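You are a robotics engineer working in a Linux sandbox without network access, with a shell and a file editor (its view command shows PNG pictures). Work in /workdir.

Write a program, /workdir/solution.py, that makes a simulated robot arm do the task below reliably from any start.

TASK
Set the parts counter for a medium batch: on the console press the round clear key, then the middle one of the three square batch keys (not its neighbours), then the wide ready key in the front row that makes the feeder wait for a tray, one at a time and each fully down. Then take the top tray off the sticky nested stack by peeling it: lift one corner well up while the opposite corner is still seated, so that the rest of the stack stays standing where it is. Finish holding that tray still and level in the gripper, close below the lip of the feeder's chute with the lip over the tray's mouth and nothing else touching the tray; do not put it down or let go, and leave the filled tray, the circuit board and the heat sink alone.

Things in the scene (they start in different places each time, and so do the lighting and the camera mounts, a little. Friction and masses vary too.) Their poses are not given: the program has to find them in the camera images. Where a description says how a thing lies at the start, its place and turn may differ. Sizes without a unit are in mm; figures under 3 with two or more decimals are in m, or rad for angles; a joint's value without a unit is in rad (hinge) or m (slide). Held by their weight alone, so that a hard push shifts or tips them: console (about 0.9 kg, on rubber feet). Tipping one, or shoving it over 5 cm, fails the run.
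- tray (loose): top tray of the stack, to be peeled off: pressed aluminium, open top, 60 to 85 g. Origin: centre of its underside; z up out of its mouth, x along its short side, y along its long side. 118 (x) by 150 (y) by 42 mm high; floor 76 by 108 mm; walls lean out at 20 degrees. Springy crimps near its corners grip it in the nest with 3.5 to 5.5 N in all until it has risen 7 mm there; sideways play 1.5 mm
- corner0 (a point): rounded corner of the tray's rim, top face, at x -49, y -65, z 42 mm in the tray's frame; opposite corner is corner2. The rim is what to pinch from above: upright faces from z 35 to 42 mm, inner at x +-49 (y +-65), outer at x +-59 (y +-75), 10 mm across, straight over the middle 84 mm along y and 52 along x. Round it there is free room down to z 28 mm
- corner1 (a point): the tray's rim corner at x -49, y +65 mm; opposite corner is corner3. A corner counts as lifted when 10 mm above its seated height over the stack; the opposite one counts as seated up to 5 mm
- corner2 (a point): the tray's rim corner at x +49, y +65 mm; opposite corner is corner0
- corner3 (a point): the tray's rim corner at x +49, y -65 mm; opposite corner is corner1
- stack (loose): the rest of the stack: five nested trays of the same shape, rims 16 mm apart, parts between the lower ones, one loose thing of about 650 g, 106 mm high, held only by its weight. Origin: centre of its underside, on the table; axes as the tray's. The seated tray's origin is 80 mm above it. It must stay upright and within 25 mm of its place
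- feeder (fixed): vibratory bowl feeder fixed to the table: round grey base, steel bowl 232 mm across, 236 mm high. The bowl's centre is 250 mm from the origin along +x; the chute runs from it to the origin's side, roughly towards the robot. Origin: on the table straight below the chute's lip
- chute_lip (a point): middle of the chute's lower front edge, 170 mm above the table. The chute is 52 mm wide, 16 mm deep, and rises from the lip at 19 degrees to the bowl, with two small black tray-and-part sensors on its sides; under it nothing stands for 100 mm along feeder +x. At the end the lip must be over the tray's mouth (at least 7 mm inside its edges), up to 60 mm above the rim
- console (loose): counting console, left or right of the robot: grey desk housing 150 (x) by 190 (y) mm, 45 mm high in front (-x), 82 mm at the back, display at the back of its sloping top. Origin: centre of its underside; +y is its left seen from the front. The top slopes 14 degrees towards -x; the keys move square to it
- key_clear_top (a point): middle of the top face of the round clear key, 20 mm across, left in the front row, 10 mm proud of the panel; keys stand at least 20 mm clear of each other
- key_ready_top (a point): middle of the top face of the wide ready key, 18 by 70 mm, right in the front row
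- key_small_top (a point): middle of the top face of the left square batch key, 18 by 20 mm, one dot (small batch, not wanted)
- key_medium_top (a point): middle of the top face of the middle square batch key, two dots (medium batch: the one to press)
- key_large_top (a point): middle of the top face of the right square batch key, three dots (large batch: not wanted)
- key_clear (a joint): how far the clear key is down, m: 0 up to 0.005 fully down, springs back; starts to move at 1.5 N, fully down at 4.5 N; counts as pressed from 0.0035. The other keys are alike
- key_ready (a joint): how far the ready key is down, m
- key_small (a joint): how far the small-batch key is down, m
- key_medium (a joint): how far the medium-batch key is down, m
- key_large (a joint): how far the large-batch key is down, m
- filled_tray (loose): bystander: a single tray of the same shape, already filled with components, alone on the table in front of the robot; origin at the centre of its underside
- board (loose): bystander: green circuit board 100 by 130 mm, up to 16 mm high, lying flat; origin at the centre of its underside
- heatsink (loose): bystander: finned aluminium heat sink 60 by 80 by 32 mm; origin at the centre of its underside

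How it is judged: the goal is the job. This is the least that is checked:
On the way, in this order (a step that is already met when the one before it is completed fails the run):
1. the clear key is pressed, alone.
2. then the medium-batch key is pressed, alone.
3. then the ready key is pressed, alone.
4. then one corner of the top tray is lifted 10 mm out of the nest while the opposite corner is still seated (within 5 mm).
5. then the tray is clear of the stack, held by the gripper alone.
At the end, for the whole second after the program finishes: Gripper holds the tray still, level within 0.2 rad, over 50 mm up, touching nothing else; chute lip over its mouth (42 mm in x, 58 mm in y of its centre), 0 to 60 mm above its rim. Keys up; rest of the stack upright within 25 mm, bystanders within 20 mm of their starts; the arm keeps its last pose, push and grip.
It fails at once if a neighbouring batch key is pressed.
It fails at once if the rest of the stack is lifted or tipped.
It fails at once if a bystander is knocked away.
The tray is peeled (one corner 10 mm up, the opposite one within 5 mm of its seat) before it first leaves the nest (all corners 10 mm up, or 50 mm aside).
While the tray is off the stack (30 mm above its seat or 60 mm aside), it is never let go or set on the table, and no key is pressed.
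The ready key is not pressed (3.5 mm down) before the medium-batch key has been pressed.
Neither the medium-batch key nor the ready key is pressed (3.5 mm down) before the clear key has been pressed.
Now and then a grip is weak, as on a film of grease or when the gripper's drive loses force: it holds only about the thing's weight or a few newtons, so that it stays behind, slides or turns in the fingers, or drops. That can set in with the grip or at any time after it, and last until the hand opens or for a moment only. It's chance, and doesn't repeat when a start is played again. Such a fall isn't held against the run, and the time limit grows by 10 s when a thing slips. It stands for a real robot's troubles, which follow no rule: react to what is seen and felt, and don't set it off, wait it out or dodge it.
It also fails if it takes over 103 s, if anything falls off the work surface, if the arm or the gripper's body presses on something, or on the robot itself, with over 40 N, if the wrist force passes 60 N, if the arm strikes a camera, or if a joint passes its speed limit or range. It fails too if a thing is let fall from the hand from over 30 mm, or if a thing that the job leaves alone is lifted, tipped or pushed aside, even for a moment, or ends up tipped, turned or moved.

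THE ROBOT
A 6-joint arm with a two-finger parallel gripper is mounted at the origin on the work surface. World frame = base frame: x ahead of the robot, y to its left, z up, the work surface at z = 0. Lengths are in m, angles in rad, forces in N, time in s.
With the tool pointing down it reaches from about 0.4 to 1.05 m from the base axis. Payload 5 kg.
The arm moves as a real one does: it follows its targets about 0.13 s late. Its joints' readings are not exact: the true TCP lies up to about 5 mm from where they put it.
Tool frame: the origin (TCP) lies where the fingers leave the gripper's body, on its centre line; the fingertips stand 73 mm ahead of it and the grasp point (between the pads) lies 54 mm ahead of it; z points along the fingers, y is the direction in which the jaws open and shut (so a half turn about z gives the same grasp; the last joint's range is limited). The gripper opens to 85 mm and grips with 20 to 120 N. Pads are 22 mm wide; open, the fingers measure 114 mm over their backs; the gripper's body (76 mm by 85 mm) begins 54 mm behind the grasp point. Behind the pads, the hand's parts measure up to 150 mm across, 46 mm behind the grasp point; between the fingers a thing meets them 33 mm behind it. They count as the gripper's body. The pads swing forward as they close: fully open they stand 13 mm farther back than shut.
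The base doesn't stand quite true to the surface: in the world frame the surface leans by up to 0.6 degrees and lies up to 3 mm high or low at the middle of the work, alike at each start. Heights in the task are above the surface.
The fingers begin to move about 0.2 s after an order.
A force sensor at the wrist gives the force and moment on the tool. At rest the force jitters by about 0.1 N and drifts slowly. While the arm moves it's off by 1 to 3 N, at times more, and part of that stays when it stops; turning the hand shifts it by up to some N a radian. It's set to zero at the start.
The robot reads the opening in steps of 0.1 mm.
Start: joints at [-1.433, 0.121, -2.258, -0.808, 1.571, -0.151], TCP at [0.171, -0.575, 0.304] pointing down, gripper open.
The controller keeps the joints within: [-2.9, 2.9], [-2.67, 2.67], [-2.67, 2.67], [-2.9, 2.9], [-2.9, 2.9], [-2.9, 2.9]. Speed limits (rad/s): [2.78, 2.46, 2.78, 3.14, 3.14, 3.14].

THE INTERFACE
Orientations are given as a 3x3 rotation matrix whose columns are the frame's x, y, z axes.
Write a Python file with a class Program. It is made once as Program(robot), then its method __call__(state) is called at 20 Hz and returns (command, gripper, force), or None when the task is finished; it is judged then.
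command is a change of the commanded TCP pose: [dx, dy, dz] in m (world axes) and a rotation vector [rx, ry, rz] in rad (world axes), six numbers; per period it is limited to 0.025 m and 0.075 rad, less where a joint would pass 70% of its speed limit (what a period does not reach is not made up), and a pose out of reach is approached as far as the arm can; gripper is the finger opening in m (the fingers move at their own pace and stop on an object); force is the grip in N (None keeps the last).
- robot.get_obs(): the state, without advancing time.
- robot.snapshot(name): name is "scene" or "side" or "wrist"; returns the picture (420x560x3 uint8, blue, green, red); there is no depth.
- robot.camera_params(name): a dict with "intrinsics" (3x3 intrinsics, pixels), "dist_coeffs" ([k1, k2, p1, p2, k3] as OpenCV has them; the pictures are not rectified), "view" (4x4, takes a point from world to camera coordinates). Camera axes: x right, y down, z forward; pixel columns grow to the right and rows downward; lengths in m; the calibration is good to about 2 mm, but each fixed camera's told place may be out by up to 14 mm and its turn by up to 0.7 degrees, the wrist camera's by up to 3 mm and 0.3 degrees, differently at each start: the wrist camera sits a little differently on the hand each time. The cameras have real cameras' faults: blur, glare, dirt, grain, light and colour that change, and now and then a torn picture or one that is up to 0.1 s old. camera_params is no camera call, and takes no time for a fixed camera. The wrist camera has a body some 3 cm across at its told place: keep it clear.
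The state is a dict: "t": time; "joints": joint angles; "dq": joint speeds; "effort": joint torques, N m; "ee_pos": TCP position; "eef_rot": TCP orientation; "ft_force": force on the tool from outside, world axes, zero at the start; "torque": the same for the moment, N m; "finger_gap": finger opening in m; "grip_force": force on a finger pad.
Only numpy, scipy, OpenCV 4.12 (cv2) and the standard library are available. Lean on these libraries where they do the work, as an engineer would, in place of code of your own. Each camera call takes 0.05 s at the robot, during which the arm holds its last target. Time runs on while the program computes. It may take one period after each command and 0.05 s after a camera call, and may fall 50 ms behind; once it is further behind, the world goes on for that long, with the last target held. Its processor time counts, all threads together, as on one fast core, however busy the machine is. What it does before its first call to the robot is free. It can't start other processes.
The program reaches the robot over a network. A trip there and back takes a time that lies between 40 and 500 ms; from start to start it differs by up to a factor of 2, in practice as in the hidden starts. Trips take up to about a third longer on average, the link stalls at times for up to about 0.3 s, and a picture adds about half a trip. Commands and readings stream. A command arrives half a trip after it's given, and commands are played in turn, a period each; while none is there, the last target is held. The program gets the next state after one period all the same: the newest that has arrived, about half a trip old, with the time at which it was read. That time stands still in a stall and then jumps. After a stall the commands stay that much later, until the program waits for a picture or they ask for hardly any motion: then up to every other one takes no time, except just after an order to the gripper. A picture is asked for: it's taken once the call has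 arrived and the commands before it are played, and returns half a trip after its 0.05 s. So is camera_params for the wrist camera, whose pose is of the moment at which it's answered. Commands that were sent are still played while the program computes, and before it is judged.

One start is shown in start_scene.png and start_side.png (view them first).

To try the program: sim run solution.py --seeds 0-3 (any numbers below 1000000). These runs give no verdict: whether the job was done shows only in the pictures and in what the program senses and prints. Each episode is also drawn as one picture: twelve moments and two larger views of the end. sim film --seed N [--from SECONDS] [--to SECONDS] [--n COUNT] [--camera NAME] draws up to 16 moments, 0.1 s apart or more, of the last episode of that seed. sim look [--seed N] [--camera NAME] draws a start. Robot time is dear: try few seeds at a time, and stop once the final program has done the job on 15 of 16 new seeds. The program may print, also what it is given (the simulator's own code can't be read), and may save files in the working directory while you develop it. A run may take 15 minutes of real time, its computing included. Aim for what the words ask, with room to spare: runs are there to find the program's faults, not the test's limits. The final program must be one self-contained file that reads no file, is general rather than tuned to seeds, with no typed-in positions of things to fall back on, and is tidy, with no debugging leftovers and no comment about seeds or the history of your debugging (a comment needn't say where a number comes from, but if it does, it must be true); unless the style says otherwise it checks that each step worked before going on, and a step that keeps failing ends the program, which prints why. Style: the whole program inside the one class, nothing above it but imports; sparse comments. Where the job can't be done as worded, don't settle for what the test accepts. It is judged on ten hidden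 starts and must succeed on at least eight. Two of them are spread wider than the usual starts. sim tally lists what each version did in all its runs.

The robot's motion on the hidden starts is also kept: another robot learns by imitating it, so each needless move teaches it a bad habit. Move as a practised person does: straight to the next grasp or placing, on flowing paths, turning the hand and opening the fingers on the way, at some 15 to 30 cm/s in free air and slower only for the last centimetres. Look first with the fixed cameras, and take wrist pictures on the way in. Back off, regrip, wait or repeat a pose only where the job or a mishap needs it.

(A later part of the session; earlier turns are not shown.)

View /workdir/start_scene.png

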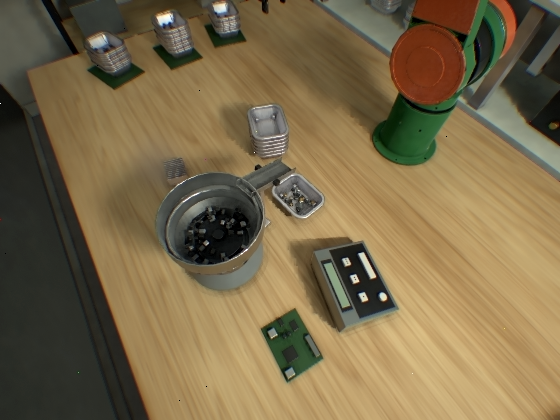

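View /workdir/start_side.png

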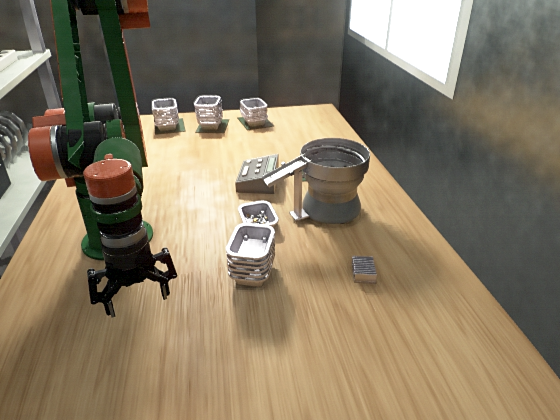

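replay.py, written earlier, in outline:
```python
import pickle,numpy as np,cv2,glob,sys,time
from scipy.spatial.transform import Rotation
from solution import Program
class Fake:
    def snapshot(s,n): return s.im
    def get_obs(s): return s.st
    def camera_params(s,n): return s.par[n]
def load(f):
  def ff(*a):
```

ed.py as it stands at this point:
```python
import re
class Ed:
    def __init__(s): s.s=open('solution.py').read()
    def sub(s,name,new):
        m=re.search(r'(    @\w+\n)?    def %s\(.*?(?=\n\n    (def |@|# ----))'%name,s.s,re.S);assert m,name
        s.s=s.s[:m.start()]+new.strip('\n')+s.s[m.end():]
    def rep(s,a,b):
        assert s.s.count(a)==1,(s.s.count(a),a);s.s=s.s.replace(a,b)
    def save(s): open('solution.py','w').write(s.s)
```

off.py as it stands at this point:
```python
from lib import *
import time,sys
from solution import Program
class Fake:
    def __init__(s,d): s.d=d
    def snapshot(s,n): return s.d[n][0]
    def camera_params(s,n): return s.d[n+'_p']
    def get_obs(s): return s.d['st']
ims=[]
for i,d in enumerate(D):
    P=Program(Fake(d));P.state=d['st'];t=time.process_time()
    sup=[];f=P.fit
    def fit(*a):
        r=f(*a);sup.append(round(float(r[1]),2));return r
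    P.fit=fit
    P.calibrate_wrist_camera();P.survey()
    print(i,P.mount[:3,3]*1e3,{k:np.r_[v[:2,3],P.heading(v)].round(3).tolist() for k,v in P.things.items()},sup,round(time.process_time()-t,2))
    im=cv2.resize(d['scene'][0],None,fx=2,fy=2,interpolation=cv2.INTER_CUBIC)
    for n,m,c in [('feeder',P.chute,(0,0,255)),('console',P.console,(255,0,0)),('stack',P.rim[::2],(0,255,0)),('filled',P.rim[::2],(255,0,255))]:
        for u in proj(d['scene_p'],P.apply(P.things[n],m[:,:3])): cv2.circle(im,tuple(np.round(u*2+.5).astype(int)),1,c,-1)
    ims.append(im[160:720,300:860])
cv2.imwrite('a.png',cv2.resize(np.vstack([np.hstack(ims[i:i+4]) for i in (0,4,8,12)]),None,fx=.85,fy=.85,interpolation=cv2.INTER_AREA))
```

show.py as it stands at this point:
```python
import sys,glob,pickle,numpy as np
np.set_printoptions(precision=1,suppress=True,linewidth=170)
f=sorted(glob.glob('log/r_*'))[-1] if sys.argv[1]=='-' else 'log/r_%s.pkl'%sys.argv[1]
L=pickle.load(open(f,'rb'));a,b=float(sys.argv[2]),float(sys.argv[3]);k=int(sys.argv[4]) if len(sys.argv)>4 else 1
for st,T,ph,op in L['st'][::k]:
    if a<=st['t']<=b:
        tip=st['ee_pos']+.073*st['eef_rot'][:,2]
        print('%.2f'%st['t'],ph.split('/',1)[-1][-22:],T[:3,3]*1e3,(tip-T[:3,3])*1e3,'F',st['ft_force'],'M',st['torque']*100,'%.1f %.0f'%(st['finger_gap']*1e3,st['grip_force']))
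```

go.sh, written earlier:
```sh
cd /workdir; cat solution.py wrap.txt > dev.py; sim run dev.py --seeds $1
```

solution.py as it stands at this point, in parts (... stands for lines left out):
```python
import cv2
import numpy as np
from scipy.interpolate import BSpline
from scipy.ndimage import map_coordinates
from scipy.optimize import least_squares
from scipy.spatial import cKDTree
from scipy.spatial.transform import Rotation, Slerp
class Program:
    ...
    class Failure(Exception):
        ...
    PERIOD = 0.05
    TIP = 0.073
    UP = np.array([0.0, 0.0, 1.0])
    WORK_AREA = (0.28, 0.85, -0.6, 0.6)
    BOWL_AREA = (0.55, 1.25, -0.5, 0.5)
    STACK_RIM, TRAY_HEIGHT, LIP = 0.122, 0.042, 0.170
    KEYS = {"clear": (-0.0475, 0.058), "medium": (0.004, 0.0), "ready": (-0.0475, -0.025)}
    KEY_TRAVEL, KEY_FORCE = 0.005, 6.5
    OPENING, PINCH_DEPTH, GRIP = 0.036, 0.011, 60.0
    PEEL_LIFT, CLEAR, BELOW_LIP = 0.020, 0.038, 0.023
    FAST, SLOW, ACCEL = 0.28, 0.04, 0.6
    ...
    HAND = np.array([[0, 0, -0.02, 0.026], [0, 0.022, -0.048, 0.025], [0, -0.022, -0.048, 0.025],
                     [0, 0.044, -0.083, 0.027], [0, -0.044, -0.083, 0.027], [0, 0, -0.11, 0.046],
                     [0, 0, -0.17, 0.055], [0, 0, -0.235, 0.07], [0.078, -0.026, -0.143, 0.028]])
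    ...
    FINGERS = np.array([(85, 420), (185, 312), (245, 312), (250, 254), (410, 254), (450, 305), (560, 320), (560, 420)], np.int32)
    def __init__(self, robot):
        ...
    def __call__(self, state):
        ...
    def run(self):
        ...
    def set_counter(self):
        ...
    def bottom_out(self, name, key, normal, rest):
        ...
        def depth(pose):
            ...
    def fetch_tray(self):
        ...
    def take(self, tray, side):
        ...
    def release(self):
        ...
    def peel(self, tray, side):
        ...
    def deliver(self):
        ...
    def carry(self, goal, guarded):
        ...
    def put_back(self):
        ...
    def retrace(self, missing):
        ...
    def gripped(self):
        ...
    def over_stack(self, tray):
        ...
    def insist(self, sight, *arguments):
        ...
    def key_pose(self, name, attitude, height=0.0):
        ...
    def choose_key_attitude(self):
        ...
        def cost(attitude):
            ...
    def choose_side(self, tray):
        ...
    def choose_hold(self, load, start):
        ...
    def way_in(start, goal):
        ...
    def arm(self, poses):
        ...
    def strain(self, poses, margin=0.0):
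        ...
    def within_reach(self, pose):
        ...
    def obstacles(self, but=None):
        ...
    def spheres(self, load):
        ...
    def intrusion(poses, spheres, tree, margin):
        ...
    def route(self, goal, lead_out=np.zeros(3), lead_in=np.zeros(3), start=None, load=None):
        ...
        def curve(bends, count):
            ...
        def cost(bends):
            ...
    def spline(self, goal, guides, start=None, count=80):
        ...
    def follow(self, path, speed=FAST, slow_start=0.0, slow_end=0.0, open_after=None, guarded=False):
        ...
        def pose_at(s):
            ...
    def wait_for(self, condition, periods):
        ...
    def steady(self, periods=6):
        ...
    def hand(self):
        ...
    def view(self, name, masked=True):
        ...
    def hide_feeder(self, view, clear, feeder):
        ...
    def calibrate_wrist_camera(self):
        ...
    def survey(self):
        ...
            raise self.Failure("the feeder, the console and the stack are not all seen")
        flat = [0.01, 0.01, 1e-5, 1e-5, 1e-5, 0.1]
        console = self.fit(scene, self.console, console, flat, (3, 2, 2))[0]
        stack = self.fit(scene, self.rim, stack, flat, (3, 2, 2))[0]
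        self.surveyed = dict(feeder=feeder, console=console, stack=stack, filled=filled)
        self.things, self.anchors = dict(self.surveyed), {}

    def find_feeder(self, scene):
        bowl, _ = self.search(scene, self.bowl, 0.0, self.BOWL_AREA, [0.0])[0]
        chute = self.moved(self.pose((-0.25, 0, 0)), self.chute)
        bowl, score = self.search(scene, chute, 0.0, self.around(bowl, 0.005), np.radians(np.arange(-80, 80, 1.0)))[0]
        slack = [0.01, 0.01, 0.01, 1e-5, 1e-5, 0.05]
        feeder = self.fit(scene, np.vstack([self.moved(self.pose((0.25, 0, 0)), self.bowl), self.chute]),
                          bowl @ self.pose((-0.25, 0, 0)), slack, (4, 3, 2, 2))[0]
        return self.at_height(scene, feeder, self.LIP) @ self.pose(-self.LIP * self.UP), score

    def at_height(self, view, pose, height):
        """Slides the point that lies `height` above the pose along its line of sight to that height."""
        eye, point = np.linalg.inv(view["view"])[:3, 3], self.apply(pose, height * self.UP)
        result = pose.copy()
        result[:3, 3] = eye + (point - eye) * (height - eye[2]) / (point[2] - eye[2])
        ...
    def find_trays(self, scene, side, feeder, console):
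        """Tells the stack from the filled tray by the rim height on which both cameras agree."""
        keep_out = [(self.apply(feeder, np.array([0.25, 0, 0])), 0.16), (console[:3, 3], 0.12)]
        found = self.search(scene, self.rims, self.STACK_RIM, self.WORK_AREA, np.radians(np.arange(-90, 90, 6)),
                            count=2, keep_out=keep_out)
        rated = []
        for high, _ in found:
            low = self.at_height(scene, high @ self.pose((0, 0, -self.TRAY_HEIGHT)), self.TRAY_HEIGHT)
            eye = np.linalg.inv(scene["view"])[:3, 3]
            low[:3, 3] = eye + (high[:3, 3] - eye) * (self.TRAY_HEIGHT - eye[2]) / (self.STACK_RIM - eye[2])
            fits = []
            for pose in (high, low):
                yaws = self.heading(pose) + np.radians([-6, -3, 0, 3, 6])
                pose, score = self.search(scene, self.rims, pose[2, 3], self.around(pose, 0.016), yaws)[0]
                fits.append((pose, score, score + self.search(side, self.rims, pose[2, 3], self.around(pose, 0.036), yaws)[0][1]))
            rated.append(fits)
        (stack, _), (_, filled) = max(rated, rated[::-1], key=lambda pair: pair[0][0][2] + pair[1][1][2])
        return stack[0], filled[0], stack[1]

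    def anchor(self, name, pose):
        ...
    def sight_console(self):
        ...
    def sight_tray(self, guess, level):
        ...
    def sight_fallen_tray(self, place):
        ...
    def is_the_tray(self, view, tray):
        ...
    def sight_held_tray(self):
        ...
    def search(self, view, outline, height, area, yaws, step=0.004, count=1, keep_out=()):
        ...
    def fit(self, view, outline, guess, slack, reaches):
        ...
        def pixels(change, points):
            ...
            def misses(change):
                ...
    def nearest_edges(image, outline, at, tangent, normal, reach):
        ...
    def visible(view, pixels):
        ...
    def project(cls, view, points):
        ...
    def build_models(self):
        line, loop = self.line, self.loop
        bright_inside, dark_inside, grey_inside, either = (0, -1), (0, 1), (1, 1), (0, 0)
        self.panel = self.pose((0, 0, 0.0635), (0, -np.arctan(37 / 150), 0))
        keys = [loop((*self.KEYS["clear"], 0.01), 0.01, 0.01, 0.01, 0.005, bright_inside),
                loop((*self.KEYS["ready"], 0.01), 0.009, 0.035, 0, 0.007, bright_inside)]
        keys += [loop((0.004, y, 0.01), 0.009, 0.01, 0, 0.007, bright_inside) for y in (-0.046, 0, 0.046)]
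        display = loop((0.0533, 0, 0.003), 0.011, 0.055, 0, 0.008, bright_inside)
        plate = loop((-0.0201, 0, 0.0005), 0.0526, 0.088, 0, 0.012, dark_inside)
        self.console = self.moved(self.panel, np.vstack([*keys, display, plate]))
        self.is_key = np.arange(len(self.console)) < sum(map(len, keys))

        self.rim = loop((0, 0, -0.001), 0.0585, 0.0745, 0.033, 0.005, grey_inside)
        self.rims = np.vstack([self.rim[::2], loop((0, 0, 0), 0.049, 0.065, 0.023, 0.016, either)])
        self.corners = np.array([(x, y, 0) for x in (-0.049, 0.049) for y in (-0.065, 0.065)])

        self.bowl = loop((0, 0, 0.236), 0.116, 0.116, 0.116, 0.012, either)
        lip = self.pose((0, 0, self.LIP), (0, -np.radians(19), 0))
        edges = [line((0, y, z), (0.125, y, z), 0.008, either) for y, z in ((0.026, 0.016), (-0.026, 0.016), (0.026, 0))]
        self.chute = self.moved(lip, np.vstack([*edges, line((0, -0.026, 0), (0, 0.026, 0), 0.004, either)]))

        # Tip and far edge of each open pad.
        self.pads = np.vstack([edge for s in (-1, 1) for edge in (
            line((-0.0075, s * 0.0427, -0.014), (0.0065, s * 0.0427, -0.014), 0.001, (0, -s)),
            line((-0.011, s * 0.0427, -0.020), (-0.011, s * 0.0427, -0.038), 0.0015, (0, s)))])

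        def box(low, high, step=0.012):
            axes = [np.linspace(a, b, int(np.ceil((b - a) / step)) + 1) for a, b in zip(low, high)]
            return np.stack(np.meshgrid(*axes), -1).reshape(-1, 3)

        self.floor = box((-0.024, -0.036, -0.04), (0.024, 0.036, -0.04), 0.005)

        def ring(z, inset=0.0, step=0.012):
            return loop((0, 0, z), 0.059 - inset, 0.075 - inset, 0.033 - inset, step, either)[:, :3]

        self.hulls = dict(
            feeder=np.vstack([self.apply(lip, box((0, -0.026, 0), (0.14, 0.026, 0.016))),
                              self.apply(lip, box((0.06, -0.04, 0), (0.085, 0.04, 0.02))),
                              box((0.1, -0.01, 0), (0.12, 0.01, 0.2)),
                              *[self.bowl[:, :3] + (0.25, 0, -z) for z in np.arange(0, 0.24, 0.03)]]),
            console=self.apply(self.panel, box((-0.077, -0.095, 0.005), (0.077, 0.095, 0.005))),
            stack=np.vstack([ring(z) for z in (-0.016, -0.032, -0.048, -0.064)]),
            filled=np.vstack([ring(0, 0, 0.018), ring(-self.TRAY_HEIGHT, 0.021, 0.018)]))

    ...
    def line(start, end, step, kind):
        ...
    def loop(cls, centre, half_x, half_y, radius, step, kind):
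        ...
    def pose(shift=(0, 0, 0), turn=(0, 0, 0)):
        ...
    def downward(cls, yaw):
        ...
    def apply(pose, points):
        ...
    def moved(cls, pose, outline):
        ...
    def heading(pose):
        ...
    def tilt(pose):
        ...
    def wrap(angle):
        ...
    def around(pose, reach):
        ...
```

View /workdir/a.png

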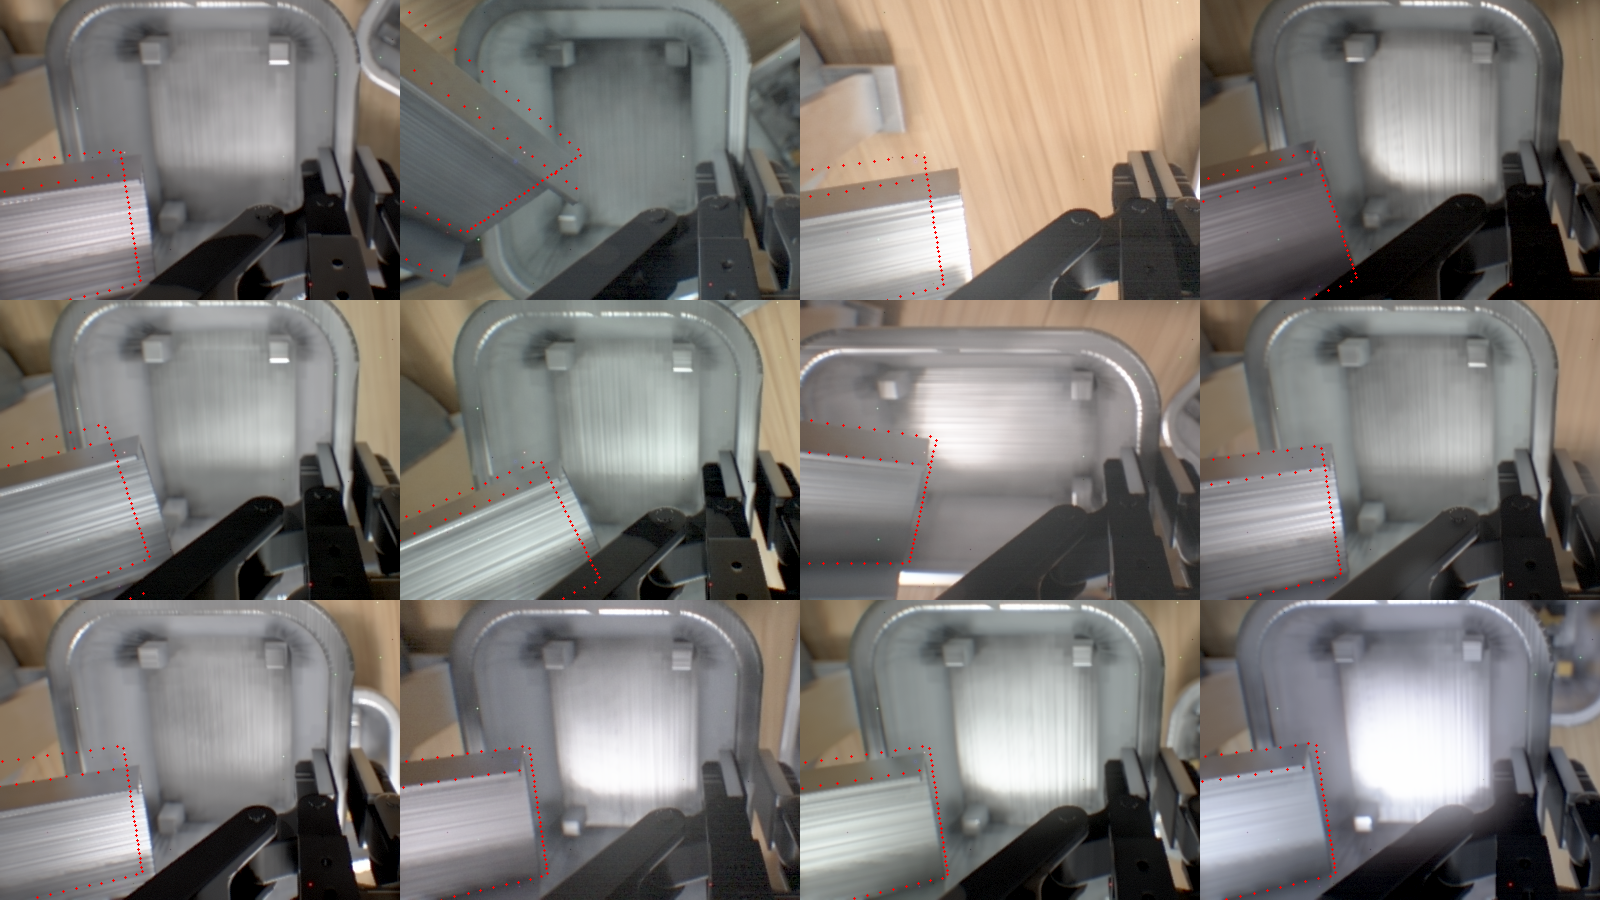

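```bash
cd /workdir; cat > t4.py <<'E'
from replay import *
E=[]
for f in sorted(glob.glob('log/r_*'))[2:]:
  L,R,P=load(f);w=[p for p in L['pics'] if p[0]=='wrist'][-1];_,R.im,R.st=w;v=P.view('wrist',masked=False);cv2.fillPoly(v['clear'],[P.FINGERS],0)
  F=P.things['feeder'];lip=P.pose((0,0,.17),(0,-np.radians(19),0))
  o=P.moved(lip,np.vstack([P.line((0,-.026,.016),(.06,-.026,.016),.002,(0,0)),P.line((0,-.025,0.001),(.06,-.025,0.001),.002,(0,0)),P.line((0,-.026,0),(0,.026,0),.001,(0,0))]))
  T,sc=P.search(v,o,F[2,3],P.around(F,.018),P.heading(F)+np.radians([-2,-1,0,1,2]),step=.001)[0]
  anch={k:P.things[k] for k in('console','stack')}
  _,R.im,R.st=[p for p in L['pics'] if p[0]=='scene'][0];s=P.view('scene');P.surveyed=dict(L['surveyed']);out=[]
  f0=P.surveyed['feeder']
  def ev(fe):
    P.surveyed['feeder']=fe;P.anchors={};P.things=dict(P.things)
    for k,a in anch.items(): P.anchor(k,a)
    return (np.linalg.inv(T)@P.things['feeder'])[:2,3]*1e3
  out.append(ev(f0))
  out.append(ev(P.fit(s,P.chute,f0,[.01,.005,1e-5,1e-5,1e-5,.02],(4,3,2))[0]))
  for r in (.112,.114,.118,.12):
    P.bowl=P.loop((0,0,.236),r,r,r,.012,(0,0));out.append(ev(P.find_feeder(s)[0]))
  print(f[4:],'%.2f'%sc,np.array(out).ravel());E.append(np.array(out).ravel())
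print(np.median(E,0),np.std(E,0))
E
python3 t4.py
```

```text
r_2229071.pkl 0.35 [ 9.8 -3.2  0.2 -1.8  0.6 -2.5  4.7 -2.8  0.3 -3.1  0.1 -3.1]
r_2229840.pkl 0.36 [ -2.1 -14.   -2.7 -13.3  -2.5 -12.7  -0.7 -12.7  -3.  -14.4  -2.6 -14.7]
r_2229848.pkl 0.38 [ 6.  -1.  -1.6 -0.5 -1.7 -0.4  0.6 -0.4 -1.6 -0.9 -1.6 -1.1]
r_2229856.pkl 0.40 [ 3.8 -1.6 -5.7 -0.5  1.2 -1.2  2.8 -1.3  3.  -2.9  6.5 -3.9]
r_2229906.pkl 0.39 [10.8 -3.   2.  -1.4  2.8  1.1  6.2 -1.8  2.3 -2.8  1.7 -3.1]
r_2230110.pkl 0.32 [-0.1  4.  -1.7  4.  -1.3  3.9 -1.4  4.1  6.   3.5 -1.8  3. ]
r_2230130.pkl 0.41 [  9.  -12.   -1.6 -10.5   0.4 -10.5   4.3 -11.4  11.7 -12.2  -0.9 -11.8]
r_2232651.pkl 0.43 [ 5.2 -5.9  7.  -6.3 -3.  -4.8  1.2 -5.1  7.8 -6.  -7.5 -6.7]
r_2232662.pkl 0.32 [-2.   0.1 -3.3  0.2 -2.7  0.3 -2.7  0.4 -2.8  0.5 -3.2 -1.1]
r_2232669.pkl 0.41 [ 3.4 -5.4 -1.9 -5.  -2.3 -5.1 -1.  -5.   7.4 -6.1  1.7 -6.5]
r_2232698.pkl 0.40 [ 4.4 -6.2 -1.6 -4.4 -1.3 -5.6  0.  -4.7 -1.8 -6.5 -1.2 -6.2]
r_2232952.pkl 0.44 [-3.  -0.2 -3.9  0.2 -3.  -0.6 -3.3 -0.3 -2.9  0.3 -4.1 -1.4]
r_2232967.pkl 0.41 [-1.9 -1.2 -3.4 -1.  -3.1 -1.4 -2.7 -1.2 -2.3 -0.9 -3.3 -2.2]
r_2232971.pkl 0.43 [ -1.8  -5.5  -2.5  -5.2  -2.2  -6.2  -2.2  -5.7 -17.9  -5.9 -16.7  -6.4]
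[ 3.6 -3.1 -1.8 -1.6 -1.9 -1.9 -0.4 -2.3 -0.6 -3.  -1.7 -3.5] [4.6 4.6 2.9 4.4 1.8 4.4 2.9 4.3 6.8 4.7 5.1 4.4]
```

```bash
cd /workdir; python3 - <<'E'
from ed import Ed
e=Ed()
e.rep("0.116, 0.116, 0.116, 0.012","0.113, 0.113, 0.113, 0.012")
e.sub('find_feeder','''
    def find_feeder(self, scene):
        """The bowl first, then the way its chute points, then the chute's own outline."""
        bowl, _ = self.search(scene, self.bowl, 0.0, self.BOWL_AREA, [0.0])[0]
        to_lip = self.pose((-0.25, 0, 0))
        bowl, score = self.search(scene, self.moved(to_lip, self.chute), 0.0, self.around(bowl, 0.009),
                                  np.radians(np.arange(-80, 80, 1.0)))[0]
        return self.fit(scene, self.chute, bowl @ to_lip, [0.005, 0.005, 1e-5, 1e-5, 1e-5, 0.01], (3, 3, 2))[0], score
''')
import re
e.s=re.sub(r'    def at_height\(.*?\n\n(?=    def )','',e.s,flags=re.S)
e.rep('''            low = self.at_height(scene, high @ self.pose((0, 0, -self.TRAY_HEIGHT)), self.TRAY_HEIGHT)
            eye = np.linalg.inv(scene["view"])[:3, 3]
''','''            low = high.copy()
''')
e.rep('''        rated = []
''','''        rated, eye = [], np.linalg.inv(scene["view"])[:3, 3]
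''')
e.rep('''        keep_out = [(self.apply(feeder, np.array([0.25, 0, 0])), 0.16), (console[:3, 3], 0.12)]
''','''        eye = np.linalg.inv(scene["view"])[:3, 3]

        def seen_at(point, height):
            return eye + (point - eye) * (height - eye[2]) / (point[2] - eye[2])

        keep_out = [(seen_at(self.apply(feeder, np.array([0.25, 0, 0.17])), self.STACK_RIM), 0.15),
                    (seen_at(console[:3, 3] + 0.04 * self.UP, self.STACK_RIM), 0.11)]
''')
e.rep('''        rated, eye = [], np.linalg.inv(scene["view"])[:3, 3]
''','''        rated = []
''')
e.rep("low[:3, 3] = eye + (high[:3, 3] - eye) * (self.TRAY_HEIGHT - eye[2]) / (self.STACK_RIM - eye[2])","low[:3, 3] = seen_at(high[:3, 3], self.TRAY_HEIGHT)")
e.rep("        return stack[0], filled[0], stack[1]","        return stack[0], filled[0], stack[1]")
e.save()
s=open('t4.py').read()
s=s.replace("for r in (.112,.114,.118,.12):\n    P.bowl=P.loop((0,0,.236),r,r,r,.012,(0,0));","for r in (1,):\n    ")
open('t4.py','w').write(s)
s=open('off.py').read()
s=s.replace("P.fit=fit","P.fit=fit;ft=P.find_trays;ff=P.find_feeder\n    def a(*x):\n        r=ft(*x);sup.append(('st',round(float(r[2]),2)));return r\n    def b(*x):\n        r=ff(*x);sup.append(('fe',round(float(r[1]),2)));return r\n    P.find_trays=a;P.find_feeder=b")
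open('off.py','w').write(s)
E
python3 t4.py|tail -16; python3 off.py | cut -d'{' -f2-; bash go.sh 12; bash go.sh 16-22
```

```text
r_2229071.pkl 0.35 [ 9.8 -3.2  0.2 -1.8  0.1 -1.4]
r_2229840.pkl 0.36 [ -2.1 -14.   -2.7 -13.3  -2.7 -11.8]
r_2229848.pkl 0.38 [ 6.  -1.  -1.6 -0.5 -1.7  0.6]
r_2229856.pkl 0.40 [ 3.8 -1.6 -5.7 -0.5 -0.9 -0.4]
r_2229906.pkl 0.39 [10.8 -3.   2.  -1.4  1.6 -3.3]
r_2230110.pkl 0.32 [-0.1  4.  -1.7  4.  -1.7  4.1]
r_2230130.pkl 0.41 [  9.  -12.   -1.6 -10.5  -1.6 -10.7]
r_2232651.pkl 0.43 [  5.2  -5.9   7.   -6.3 -12.2  -3.7]
r_2232662.pkl 0.32 [-2.   0.1 -3.3  0.2 -3.3  0.3]
r_2232669.pkl 0.41 [ 3.4 -5.4 -1.9 -5.  -2.  -5.2]
r_2232698.pkl 0.40 [ 4.4 -6.2 -1.6 -4.4 -1.7 -5. ]
r_2232952.pkl 0.44 [-3.  -0.2 -3.9  0.2 -3.7  0.4]
r_2232967.pkl 0.41 [-1.9 -1.2 -3.4 -1.  -3.6 -1.4]
r_2232971.pkl 0.43 [-1.8 -5.5 -2.5 -5.2 -2.4 -7.4]
[ 3.6 -3.1 -1.8 -1.6 -1.9 -2.4] [4.6 4.6 2.9 4.4 3.  4.3]
'feeder': [0.629, -0.071, -0.212], 'console': [0.493, 0.324, 0.181], 'stack': [0.515, -0.312, -0.584], 'filled': [0.475, 0.049, -0.314]} [1.0, 0.69, ('fe', 0.52), ('st', 0.61), 0.97, 0.97] 0.46
'feeder': [0.581, 0.055, 0.002], 'console': [0.486, 0.316, -0.351], 'stack': [0.589, -0.218, -0.312], 'filled': [0.415, 0.028, 0.052]} [1.0, 0.66, ('fe', 0.6), ('st', 0.72), 0.95, 0.82] 0.44
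'feeder': [0.511, 0.06, 0.161], 'console': [0.513, 0.262, -0.068], 'stack': [0.565, -0.259, 0.378], 'filled': [0.437, -0.075, 0.157]} [1.0, 0.57, ('fe', 0.37), ('st', 0.67), 0.88, 0.94] 0.46
'feeder': [0.658, 0.065, 0.006], 'console': [0.519, 0.27, -0.266], 'stack': [0.525, -0.214, 0.129], 'filled': [0.498, -0.006, -0.471]} [1.0, 0.77, ('fe', 0.58), ('st', 0.65), 1.0, 0.93] 0.43
'feeder': [0.513, 0.07, 0.016], 'console': [0.514, 0.298, -0.255], 'stack': [0.521, -0.36, 0.167], 'filled': [0.504, -0.06, 0.105]} [1.0, 0.72, ('fe', 0.5), ('st', 0.6), 0.97, 0.89] 0.44
'feeder': [0.662, 0.015, -0.085], 'console': [0.543, -0.284, -0.126], 'stack': [0.504, 0.28, 0.67], 'filled': [0.412, 0.12, 0.367]} [1.0, 0.72, ('fe', 0.61), ('st', 0.83), 0.95, 0.9] 0.46
'feeder': [0.68, 0.006, 0.002], 'console': [0.481, -0.311, -0.36], 'stack': [0.459, 0.251, -0.45], 'filled': [0.481, -0.036, -0.157]} [0.98, 0.8, ('fe', 0.57), ('st', 0.85), 0.97, 0.95] 0.45
'feeder': [0.646, 0.105, -0.174], 'console': [0.511, 0.299, 0.252], 'stack': [0.525, -0.326, -0.37], 'filled': [0.488, 0.051, -0.105]} [1.0, 0.74, ('fe', 0.61), ('st', 0.7), 1.0, 0.93] 0.44
'feeder': [0.618, 0.109, 0.122], 'console': [0.536, -0.306, -0.106], 'stack': [0.481, 0.341, 0.067], 'filled': [0.536, -0.087, 0.105]} [1.0, 0.85, ('fe', 0.59), ('st', 0.65), 0.86, 0.97] 0.44
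'feeder': [0.647, 0.011, 0.021], 'console': [0.511, -0.252, 0.343], 'stack': [0.535, 0.22, -0.871], 'filled': [0.469, -0.049, -0.314]} [1.0, 0.62, ('fe', 0.58), ('st', 0.75), 0.81, 0.98] 0.43
'feeder': [0.554, -0.029, -0.154], 'console': [0.499, 0.338, 0.271], 'stack': [0.447, -0.384, -0.533], 'filled': [0.496, 0.05, -0.105]} [1.0, 0.72, ('fe', 0.59), ('st', 0.65), 1.0, 1.0] 0.44
'feeder': [0.495, 0.084, 0.0], 'console': [0.479, -0.271, -0.285], 'stack': [0.562, 0.223, 0.133], 'filled': [0.724, 0.341, 1.309]} [1.0, 0.59, ('fe', 0.42), ('st', 0.79), 0.88, 1.0] 0.43
'feeder': [0.488, 0.153, -0.071], 'console': [0.531, 0.319, -0.31], 'stack': [0.424, -0.39, 0.011], 'filled': [0.447, -0.037, 0.0]} [1.0, 0.62, ('fe', 0.5), ('st', 0.64), 0.93, 0.9] 0.44
'feeder': [0.581, -0.059, -0.083], 'console': [0.521, 0.33, -0.401], 'stack': [0.481, -0.365, 0.307], 'filled': [0.427, 0.016, -0.157]} [1.0, 0.59, ('fe', 0.55), ('st', 0.59), 0.97, 0.96] 0.41
'feeder': [0.683, -0.046, -0.083], 'console': [0.515, -0.272, 0.187], 'stack': [0.557, 0.227, -0.404], 'filled': [0.503, -0.037, -0.105]} [1.0, 0.67, ('fe', 0.55), ('st', 0.79), 0.85, 1.0] 0.42
'feeder': [0.586, -0.06, -0.229], 'console': [0.504, -0.306, -0.124], 'stack': [0.436, 0.292, 0.154], 'filled': [0.49, -0.089, -0.314]} [1.0, 0.69, ('fe', 0.52), ('st', 0.85), 0.9, 0.88] 0.42
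seed 12: ran (30.14 s, 2.02 s of it while the program computed)
  peaks (forces smoothed over 0.04 s; joint_speed as a share of its limit): {'wrist_N': 25.27, 'joint_speed': 0.42}
  printed:
    7.0 sight_console sup 1.00 d [-1.1 -1.2 -0.6] [-0.   0.  -0.2] pos [525.4 317.5  -0.6] gap 0.0 F 0
    clear offset -0.2 ticks 16
    medium offset 0.1 ticks 13
    ready offset 0.4 ticks 14
    18.8 sight_tray sup 0.87 d [-1.1 -0.2 -4.9] [ 0.   0.  -0.4] pos [ 417.1 -401.4  116.5] gap 36.0 F 0
    22.8 held [0.97] 1 [ 0.3  0.1 -1.1] [-0.4  0.4 -0.2] pos [ 417.3 -401.4  128.1] tilt 7.2 gap 7.6 F 60
    27.2 held [0.53, 0.43, 0.35, 0.43] 30 [ 0.6 -0.3 -0.6] [-0.2 -0.3 -0. ] pos [479.6 126.4 154.2] tilt 0.4 gap 7.6 F 60
    Done: the tray is held under the chute.
    r_2235461.pkl t=26.9
seed 12 drawn, picture: /workdir/pics/film_36_12.png
1 run
seed 16: ran (25.92 s, 0.87 s of it while the program computed)
  peaks (forces smoothed over 0.04 s; joint_speed as a share of its limit): {'wrist_N': 21.4, 'joint_speed': 0.35}
  printed:
    6.7 sight_console sup 1.00 d [ 0.7  0.4 -0.9] [ 0.   0.  -0.1] pos [474.  314.8  -0.9] gap 0.0 F 0
    clear offset -0.5 ticks 14
    medium offset -0.0 ticks 13
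    ready offset 0.2 ticks 14
    16.8 sight_tray sup 1.00 d [-0.9 -0.3 -3.2] [ 0.  -0.  -0.6] pos [ 592.7 -233.2  117.9] gap 36.0 F 0
    20.7 held [1.0] 1 [-0.1 -0.5 -2.3] [ 1.8  1.8 -0. ] pos [ 593.  -233.9  128.2] tilt 7.2 gap 7.6 F 60
    24.1 held [0.77] 1 [ 0.1 -0.3 -1.1] [-0.5  0.4  0.2] pos [640.3  11.5 152.8] tilt 0.7 gap 7.6 F 60
    Done: the tray is held under the chute.
    r_2235799.pkl t=23.8
seed 17: ran (24.75 s, 0.83 s of it while the program computed)
  peaks (forces smoothed over 0.04 s; joint_speed as a share of its limit): {'wrist_N': 18.65, 'joint_speed': 0.31}
  printed:
    4.4 sight_console sup 1.00 d [ 0.8  1.7 -5.8] [0.1 0.  1.8] pos [ 482.5 -303.    -5.8] gap 0.0 F 0
    clear offset 0.1 ticks 18
    medium offset 0.7 ticks 11
    ready offset 1.1 ticks 13
    15.0 sight_tray sup 0.99 d [-2.3 -1.7  4.4] [-0.  -0.  -0.2] pos [449.5 296.5 120.6] gap 36.0 F 0
    18.9 held [0.98] 1 [ 0.3  0.4 -1.9] [ 0.8  1.5 -0.1] pos [449.7 296.7 130.8] tilt 7.6 gap 8.0 F 56
    22.8 held [1.0] 1 [ 0.3  0.5 -2.7] [-0.9  2.  -0.2] pos [610.5 -88.4 140.7] tilt 2.2 gap 8.0 F 56
    Done: the tray is held under the chute.
    r_2235799.pkl t=22.5
seed 18: ran (24.17 s, 1.03 s of it while the program computed)
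  peaks (forces smoothed over 0.04 s; joint_speed as a share of its limit): {'wrist_N': 26.78, 'joint_speed': 0.3}
  printed:
    4.7 sight_console sup 1.00 d [ 1.1 -0.3 -3.9] [ 0.1  0.  -0.2] pos [ 528.9 -290.6   -3.9] gap 0.0 F 0
    clear offset 1.0 ticks 23
    medium offset 1.6 ticks 10
    ready offset 2.0 ticks 13
    15.1 sight_tray sup 0.90 d [-1.9 -2.2  2.7] [-0.  0. -0.] pos [586.7 225.3 120.7] gap 36.0 F 0
    18.9 held [0.87] 1 [ 0.  -0.6 -2.3] [-1.6  1.7  0.1] pos [586.8 224.5 130.8] tilt 9.5 gap 7.7 F 59
    22.3 held [1.0] 1 [ 0.2 -0.5 -1.6] [-0.   1.3  0.1] pos [655.6 -15.8 143.5] tilt 1.3 gap 7.7 F 59
    Done: the tray is held under the chute.
    r_2235789.pkl t=22.0
seed 19: ran (25.6 s, 0.92 s of it while the program computed)
  peaks (forces smoothed over 0.04 s; joint_speed as a share of its limit): {'wrist_N': 15.67, 'joint_speed': 0.29}
  printed:
    4.5 sight_console sup 1.00 d [ 0.6  1.9 -3.4] [ 0.1  0.  -1.2] pos [ 489.1 -280.2   -3.4] gap 0.0 F 0
    clear offset 3.0 ticks 35
    medium offset 3.1 ticks 11
    ready offset 3.6 ticks 12
    16.1 sight_tray sup 0.88 d [ 0.1 -2.2  2.5] [-0.   0.  -0.7] pos [476.  404.5 121. ] gap 36.0 F 0
    19.8 held [0.8] 1 [-0.3  0.4 -2.9] [-2.1  2.   0.4] pos [475.6 404.5 130.2] tilt 10.1 gap 8.0 F 56
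    23.8 held [1.0] 1 [-0.1  0.5 -1.8] [-0.5  1.6  0. ] pos [569.4 -35.1 143.1] tilt 1.7 gap 8.0 F 56
    Done: the tray is held under the chute.
    r_2235800.pkl t=23.6
seed 20: ran (25.24 s, 0.86 s of it while the program computed)
  peaks (forces smoothed over 0.04 s; joint_speed as a share of its limit): {'wrist_N': 22.37, 'joint_speed': 0.3}
  printed:
    4.4 sight_console sup 0.98 d [ 3.1  1.9 -5.2] [ 0.1 -0.1 -0. ] pos [ 494.8 -322.9   -5.2] gap 0.0 F 0
    clear offset -0.1 ticks 20
    medium offset 0.4 ticks 12
    ready offset 0.9 ticks 14
    15.4 sight_tray sup 1.00 d [ 1.4 -1.5  5.5] [-0.   0.  -0.1] pos [538.9 336.3 122.3] gap 36.0 F 0
    19.2 held [0.98] 1 [ 0.2 -0.3 -1.2] [ 0.6  1.2 -0. ] pos [539.1 335.8 133.3] tilt 7.5 gap 7.7 F 59
    23.1 held [1.0] 1 [ 0.1 -0.1 -1.4] [0.6 0.8 0. ] pos [644.2 -81.3 143. ] tilt 1.0 gap 7.7 F 59
    Done: the tray is held under the chute.
    r_2236081.pkl t=22.8
seed 21: ran (29.45 s, 1.16 s of it while the program computed)
  peaks (forces smoothed over 0.04 s; joint_speed as a share of its limit): {'wrist_N': 23.41, 'joint_speed': 0.32}
  printed:
    4.9 sight_console sup 0.98 d [ 0.  -0.8 -5. ] [-0.   0.  -0.3] pos [ 507.5 -262.3   -5. ] gap 0.0 F 0
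    clear offset -0.3 ticks 15
    medium offset 0.5 ticks 12
    ready offset 0.7 ticks 17
    15.3 sight_tray sup 0.91 d [-0.2 -1.5  3.4] [-0.1 -0.   0.4] pos [525.7 317.6 120.3] gap 36.0 F 0
    17.7 GUARD gap 10.6 F 4 [472.2 310.  110.4]
    17.7 RELEASE gap 10.6 F 4
    20.4 sight_tray sup 0.93 d [-0.9 -1.5 -0.5] [-1.  -0.4 -2.5] pos [524.1 318.  119.8] gap 36.0 F 0
    24.2 held [1.0] 1 [ 0.4  0.8 -2.5] [ 1.7  2.  -0.2] pos [524.3 318.7 129.4] tilt 7.7 gap 8.1 F 54
    27.6 held [0.87] 1 [-1.2  1.  -2. ] [-1.3  2.3 -0.2] pos [578.5  80.  142.5] tilt 2.7 gap 8.1 F 54
    Done: the tray is held under the chute.
    r_2236145.pkl t=27.3
seed 22: ran (28.63 s, 0.97 s of it while the program computed)
  peaks (forces smoothed over 0.04 s; joint_speed as a share of its limit): {'wrist_N': 17.89, 'joint_speed': 0.29}
  printed:
    4.2 sight_console sup 1.00 d [-0.9  0.7 -4.6] [ 0.1  0.  -0.5] pos [ 497.4 -259.9   -4.6] gap 0.0 F 0
    clear offset 1.6 ticks 31
    medium offset 1.9 ticks 11
    ready offset 2.3 ticks 10
    15.0 sight_tray sup 1.00 d [ 2.8 -1.5  5.1] [ 0.  -0.   0.5] pos [484.2 334.6 122.5] gap 36.0 F 0
    17.2 GUARD gap 9.2 F 18 [439.5 280.6 113.4]
    17.2 RELEASE gap 9.2 F 18
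    19.5 sight_tray sup 0.92 d [0.4 0.6 0. ] [-0.1  0.2  0.1] pos [483.9 333.8 122.5] gap 36.0 F 0
    23.3 held [0.98] 1 [-0.8  0.1 -2. ] [-1.2 -0.4  0.2] pos [483.3 334.1 132.7] tilt 8.3 gap 7.6 F 60
    26.9 held [0.74] 1 [-0.5  0.2 -1.2] [-0.7  0.3  0.2] pos [533.9 -20.6 143.7] tilt 0.7 gap 7.6 F 60
    Done: the tray is held under the chute.
    r_2236140.pkl t=26.7
seed 16 drawn, picture: /workdir/pics/film_43_16.png
seed 17 drawn, picture: /workdir/pics/film_43_17.png
seed 18 drawn, picture: /workdir/pics/film_43_18.png
seed 19 drawn, picture: /workdir/pics/film_43_19.png
seed 20 drawn, picture: /workdir/pics/film_43_20.png
seed 21 drawn, picture: /workdir/pics/film_43_21.png
seed 22 drawn, picture: /workdir/pics/film_43_22.png
7 run
```

```bash
cd /workdir; python3 show.py 2235800 5.3 7.8 3 | cut -c1-110; cat > t4b.py <<'E'
s=open('t4.py').read()
a=s.index("  out.append(ev(f0))");b=s.index("  print(f[4:]")
s=s[:a]+'''  b0,_=P.search(s,P.bowl,0.,P.BOWL_AREA,[0.])[0];tl=P.pose((-.25,0,0))
  b,_=P.search(s,P.moved(tl,P.chute),0.,P.around(b0,.005),np.radians(np.arange(-80,80,1.)))[0]
  both=np.vstack([P.moved(P.pose((.25,0,0)),P.bowl),P.chute])
  out.append(ev(P.find_feeder(s)[0]))
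  out.append(ev(P.fit(s,both,b@tl,[.01,.01,1e-5,1e-5,1e-5,.05],(4,3,2,2))[0]))
  out.append(ev(P.fit(s,P.chute,b@tl,[.002,.005,1e-5,1e-5,1e-5,.01],(3,2))[0]))
  out.append(ev(b@tl))
'''+s[b:]
exec(s)
E
python3 t4b.py
cat > inj.txt <<'E'


_B2 = Program
class Program(_B2):
    def __init__(s, r):
        super().__init__(r); s.n = 0; s.rng = np.random.default_rng(); s.when = int(s.rng.integers(WHEN[0], WHEN[1])); s.dur = int(s.rng.integers(DUR[0], DUR[1]))
    def __call__(s, st):
        out = super().__call__(st)
        if out is not None and (s.n or 'carry' in s.phase()):
            s.n += 1
            if s.n == s.when: print('INJECT', s.when, s.dur, '%.1f' % st['t'], s.target[:3, 3] * 1e3)
            if s.when <= s.n < s.when + s.dur and out[1] == 0: out = out[0], GAP, out[2]
        return out
E
cat > goi.sh <<'E'
cd /workdir; (cat solution.py wrap.txt inj.txt; echo "WHEN=$2;DUR=$3;GAP=$4") > devi.py; sim run devi.py --seeds $1 | grep -vE "offset|sight_console|drawn"
E
bash goi.sh 23-26 '(22,50)' '(8,10)' 0.0125
```

```text
5.41 follow/follow [ 438.1 -223.5   62.9] [-6.9  0.1 24.4] F [ 1.2 -0.6  0.2] M [-12.4  -2.9  -0.5] 0.0 0
5.56 follow/follow [ 439.1 -223.5   58.6] [-6.2  1.9  9.2] F [-0.5  0.5 -0.9] M [-12.7  -0.1   0.4] 0.0 0
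5.71 follow/follow [ 439.6 -223.5   56.9] [-3.9  1.5  3.5] F [ 0.5  0.3 -0.5] M [-11.4  -1.1   0. ] 0.0 0
5.86 bottom_out/bottom_out [ 439.6 -223.5   56.8] [-0.4 -0.5  3.5] F [-0.3  0.5  0.6] M [-11.5  -1.1   0.3] 0.
6.00 bottom_out/bottom_out [ 439.6 -223.5   56.8] [ 0.5 -0.9  2.4] F [-0.8  0.3  1.2] M [-2.1  7.4  0.7] -0.0 
6.14 bottom_out/bottom_out [ 439.7 -223.5   56.4] [ 0.3 -0.7  1.7] F [ 1.9 -1.   2.4] M [-24.8 -35.9  -3.4] 0.
6.31 bottom_out/bottom_out [ 439.7 -223.5   56.2] [ 0.3 -0.7  1.8] F [ 1.7 -0.8  2.5] M [-22.5 -34.2  -4. ] 0.
6.46 bottom_out/bottom_out [ 439.8 -223.5   55.8] [ 0.2 -0.7  1.8] F [ 2.5 -1.4  3.3] M [-34.7 -49.9  -7.9] 0.
6.58 bottom_out/bottom_out [ 439.9 -223.5   55.4] [ 0.1 -0.6  1.6] F [ 3.8 -2.2  4.4] M [-50.5 -79.5 -12.3] 0.
6.77 bottom_out/bottom_out [ 440.1 -223.5   54.8] [ 0.  -0.6  1.8] F [ 4.7 -2.6  4.2] M [-54.9 -86.2 -13.3] 0.
6.90 bottom_out/bottom_out [ 440.1 -223.5   54.6] [ 0.1 -0.6  1.7] F [ 4.4 -2.3  4.3] M [-53.7 -84.1 -11.2] 0.
7.07 bottom_out/bottom_out [ 440.2 -223.5   54. ] [ 0.1 -0.6  1.6] F [ 4.9 -2.8  4.6] M [-55.  -94.  -12.3] 0.
7.22 bottom_out/bottom_out [ 440.4 -223.5   53.5] [ 0.  -0.6  1.8] F [ 4.6 -2.6  5. ] M [-51.3 -90.4 -11.5] 0.
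7.37 bottom_out/bottom_out [ 440.5 -223.5   53.1] [ 0.1 -0.6  1.8] F [ 4.  -2.4  5.1] M [-46.8 -83.5 -11.8] 0.
7.50 bottom_out/bottom_out [ 440.5 -223.5   52.9] [ 0.1 -0.6  1.5] F [ 4.2 -2.6  8. ] M [-41.2 -88.5 -11.5] 0.
7.66 follow/follow [ 440.2 -223.5   54.4] [ 0.7 -0.7 -0.3] F [ 2.1 -1.5 12.2] M [ -0.6 -46.1  -6.6] 0.0 6
r_2229071.pkl 0.35 [ 0.1 -1.4  0.2 -2.4  0.2 -1.3  0.5 -0.2]
r_2229840.pkl 0.36 [ -2.7 -11.8  -4.2 -11.2  -3.1 -11.8  -4.8 -12. ]
r_2229848.pkl 0.38 [-1.7  0.6 -2.3 -0.2 -2.   0.5 -4.3 -1.2]
r_2229856.pkl 0.40 [-0.9 -0.4 -2.9 -0.8 -2.2 -1.7 -1.4 -1.5]
r_2229906.pkl 0.39 [ 1.6 -3.3  5.5 -2.   1.7 -0.8  0.6  1.5]
r_2230110.pkl 0.32 [-1.7  4.1 -1.5  4.  -1.8  4.1 -2.5  1.3]
r_2230130.pkl 0.41 [ -1.6 -10.7   3.8 -11.5  -1.4 -10.7   0.2  -9.9]
r_2232651.pkl 0.43 [-12.2  -3.7  -1.3  -4.8  -5.6  -4.6  -4.5  -4.3]
r_2232662.pkl 0.32 [-3.3  0.3 -3.4  0.7 -3.2  0.3 -2.9  0.5]
r_2232669.pkl 0.41 [-2.  -5.2 -1.8 -5.  -2.1 -5.2 -2.7 -6.1]
r_2232698.pkl 0.40 [-1.7 -5.  -0.1 -4.9 -1.7 -5.7 -1.8 -6.1]
r_2232952.pkl 0.44 [-3.7  0.4 -5.9  0.1 -3.5  0.  -2.8 -1. ]
r_2232967.pkl 0.41 [-3.6 -1.4 -2.6 -1.4 -3.8 -1.4 -4.6 -1.4]
r_2232971.pkl 0.43 [-2.4 -7.4 -3.1 -5.  -2.5 -7.4 -2.6 -8.3]
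r_2235461.pkl 0.55 [-1.1  1.9 -2.2  3.  -1.2  2.  -1.7  5.2]
r_2235789.pkl 0.44 [-1.9 -5.3 -3.3 -2.9 -2.  -4.8 -2.7 -8.1]
r_2235799.pkl 0.50 [-1.8 -2.2 -1.2 -2.4 -1.8 -2.5 -2.9 -3.6]
r_2235800.pkl 0.52 [-1.6  2.7 -0.6 14.4 -1.8  2.8 -2.2  4.9]
r_2236081.pkl 0.46 [-1.   1.  -0.2  0.4 -1.5  1.1 -3.9  1.2]
r_2236140.pkl 0.51 [-0.8  1.1 -0.8  1.1 -0.5  1.1  1.1  1.3]
r_2236145.pkl 0.51 [-0.9 -1.1  3.5 -1.9 -0.8 -1.1 -0.1 -0.7]
[-1.7 -1.4 -1.5 -1.9 -1.8 -1.3 -2.6 -1.2] [2.5 4.1 2.7 5.2 1.5 4.1 1.7 4.6]
seed 23: ran (36.44 s, 2.18 s of it while the program computed)
  peaks (forces smoothed over 0.04 s; joint_speed as a share of its limit): {'wrist_N': 18.11, 'joint_speed': 0.39}
  printed:
    16.4 sight_tray sup 1.00 d [ 1.9 -1.7 -4.3] [ 0.1 -0.   0.3] pos [ 443.  -352.1  116.4] gap 36.0 F 0
    20.2 held [1.0] 1 [-0.  -0.1 -2. ] [0.8 1.5 0. ] pos [ 443.2 -352.3  126.9] tilt 7.5 gap 7.7 F 59
    INJECT 32 9 22.0 [ 478.  -195.4  157.2]
    22.4 GUARD gap 12.5 F 0 [ 490.4 -102.2  150.2]
    23.0 held [] 0 [ 0. -0.  0.] [0. 0. 0.] pos [ 533.9 -135.8  162. ] tilt 0.0 gap 0.0 F 0
    23.0 RELEASE gap 0.0 F 0
    25.6 fallen (array([ 506.8, -162.1,   42.5]), np.float64(4.753060238763149))
    28.9 sight_tray sup 1.00 d [ 1.4 -0.7 -4.5] [ 0.1 -1.5 -2.8] pos [ 506.9 -163.4   38. ] gap 36.0 F 0
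    34.7 held [0.72] 1 [-0.  -0.3  0. ] [-0.6 -0.3  0.2] pos [501.6 111.4 154.1] tilt 0.7 gap 7.4 F 60
    Done: the tray is held under the chute.
    r_2236924.pkl t=34.5
seed 24: ran (71.78 s, 4.8 s of it while the program computed)
  peaks (forces smoothed over 0.04 s; joint_speed as a share of its limit): {'wrist_N': 37.4, 'joint_speed': 0.53}
  printed:
    16.6 sight_tray sup 0.96 d [-2.8  1.1 -2.5] [0.  0.1 0.4] pos [ 459.2 -236.4  118.6] gap 36.0 F 0
    20.3 held [1.0] 1 [ 0.2  0.1 -1.7] [-0.9  1.  -0.1] pos [ 459.5 -236.5  129.6] tilt 7.3 gap 7.5 F 60
    INJECT 26 8 21.8 [ 446.2 -239.5  148.5]
    22.5 GUARD gap 12.5 F 0 [ 476.1 -171.7  144.4]
    23.1 held [] 0 [0. 0. 0.] [0. 0. 0.] pos [ 531.3 -129.3  154.7] tilt 0.1 gap 0.0 F 0
    23.1 RELEASE gap 0.0 F 0
    26.3 fallen (array([480.9, -89.5,  74.2]), np.float64(2.893707040976308))
    30.5 sight_tray sup 0.59 d [-4.3  6.5  8. ] [-1.6 -4.3 -6.8] pos [480.8 -91.7  81.8] gap 36.0 F 0
    32.4 RELEASE gap 18.9 F 53
    36.2 fallen (array([ 454.7, -207.9,   93.8]), np.float64(43.34664583648008))
    41.7 sight_tray sup 0.36 d [-4.  10.7 19.7] [-0.7 -5.1  3.9] pos [ 451.9 -210.5  115.6] gap 36.0 F 0
    42.1 sight_tray sup 0.34 d [-3.5  9.9 18.2] [-0.6 -4.5  3.6] pos [ 452.2 -211.   113.9] gap 36.0 F 0
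    42.5 sight_tray sup 0.40 d [-3.8  9.9 18.1] [-0.7 -5.   3.7] pos [ 452.3 -210.7  113.9] gap 36.0 F 0
    47.3 fallen (array([ 454.8, -207.9,   93.7]), np.float64(43.15917570461879))
    52.8 sight_tray sup 0.32 d [-3.4 11.1 18. ] [-0.6 -4.9  3.9] pos [ 453.3 -211.3  114.5] gap 36.0 F 0
    53.3 sight_tray sup 0.30 d [-3.7  9.1 17. ] [-0.5 -5.2  3.9] pos [ 452.6 -210.7  112.4] gap 36.0 F 0
    53.6 sight_tray sup 0.31 d [-4.1  8.4 15.8] [-0.6 -2.8  2.8] pos [ 453.  -210.3  111.1] gap 36.0 F 0
    58.5 fallen (array([ 455.1, -208. ,   93.8]), np.float64(43.15015949325931))
    64.0 sight_tray sup 0.38 d [-3.9 11.1 20. ] [-0.9 -5.   3.8] pos [ 452.4 -210.7  116.1] gap 36.0 F 0
    64.3 sight_tray sup 0.34 d [-3.3  5.7 12.4] [-0.3 -5.5  4.5] pos [ 453.6 -211.2  106.8] gap 36.0 F 0
    64.7 sight_tray sup 0.31 d [-3.2  5.1 11.4] [-0.2 -4.9  4.2] pos [ 453.8 -211.3  105.7] gap 36.0 F 0
    69.5 fallen (array([ 454.9, -208. ,   94.4]), np.float64(43.36241160100272))
    Stopped: the tray keeps slipping
    r_2237428.pkl t=69.3
seed 25: ran (40.9 s, 2.72 s of it while the program computed)
  peaks (forces smoothed over 0.04 s; joint_speed as a share of its limit): {'wrist_N': 17.61, 'joint_speed': 0.38}
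  printed:
    17.6 sight_tray sup 0.94 d [-2.  -1.4 -3.7] [-0.  -0.  -0.3] pos [ 406.4 -306.7  117.5] gap 36.0 F 0
    21.5 held [1.0] 1 [ 0.5  0.4 -1.1] [-0.5  0.7 -0.1] pos [ 406.8 -306.4  129. ] tilt 7.1 gap 7.5 F 60
    INJECT 26 9 22.9 [ 457.1 -311.9  158.7]
    23.5 GUARD gap 12.5 F 0 [ 502.7 -243.6  148.6]
    24.1 held [] 0 [0. 0. 0.] [0. 0. 0.] pos [ 531.9 -180.1  159.8] tilt 0.0 gap 0.0 F 0
    24.1 RELEASE gap 0.0 F 0
    28.0 fallen (array([ 513.3, -138.5,   66.9]), np.float64(15.853849374432368))
    32.4 sight_tray sup 0.93 d [ 2.6 -0.9 -2.6] [ 0.5 -2.8 -2.2] pos [ 512.9 -138.8   64.1] gap 36.0 F 0
    38.0 held [0.64, 0.61, 0.69, 0.61] 30 [0.1 0.3 0.8] [-0.2  1.2 -0.3] pos [644.7 -49.5 145.8] tilt 1.2 gap 8.0 F 56
    Done: the tray is held under the chute.
    r_2237049.pkl t=37.7
seed 26: ran (32.67 s, 1.68 s of it while the program computed)
  peaks (forces smoothed over 0.04 s; joint_speed as a share of its limit): {'wrist_N': 19.6, 'joint_speed': 0.33}
  printed:
    14.2 sight_tray sup 0.87 d [-3.7 -0.5  5.5] [0.  0.  1.9] pos [532.6 312.2 120.9] gap 36.0 F 0
    17.9 held [0.83] 1 [-0.1 -0.4 -2.9] [-2.5  1.9  0.4] pos [532.4 311.4 130.2] tilt 10.3 gap 7.8 F 57
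    INJECT 41 8 20.0 [519.8  21.  133.4]
    20.6 GUARD gap 12.5 F 0 [533.  -67.2 131.4]
    21.1 held [] 0 [ 0. -0.  0.] [0. 0. 0.] pos [586.6 -66.8 143. ] tilt 0.1 gap 0.0 F 0
    21.1 RELEASE gap 0.0 F 0
    23.4 fallen (array([553.3, -33.1,  39.1]), np.float64(1.4361413751482026))
    26.5 sight_tray sup 0.99 d [-1.   2.  -1.7] [1.7 0.7 3.3] pos [552.8 -33.3  37.3] gap 36.0 F 0
    30.9 held [0.95] 1 [ 0.2  0.3 -2.1] [-1.  -2.2 -0.1] pos [588.3 -76.9 139.8] tilt 2.5 gap 8.1 F 55
    Done: the tray is held under the chute.
    r_2236882.pkl t=30.6
4 run
```

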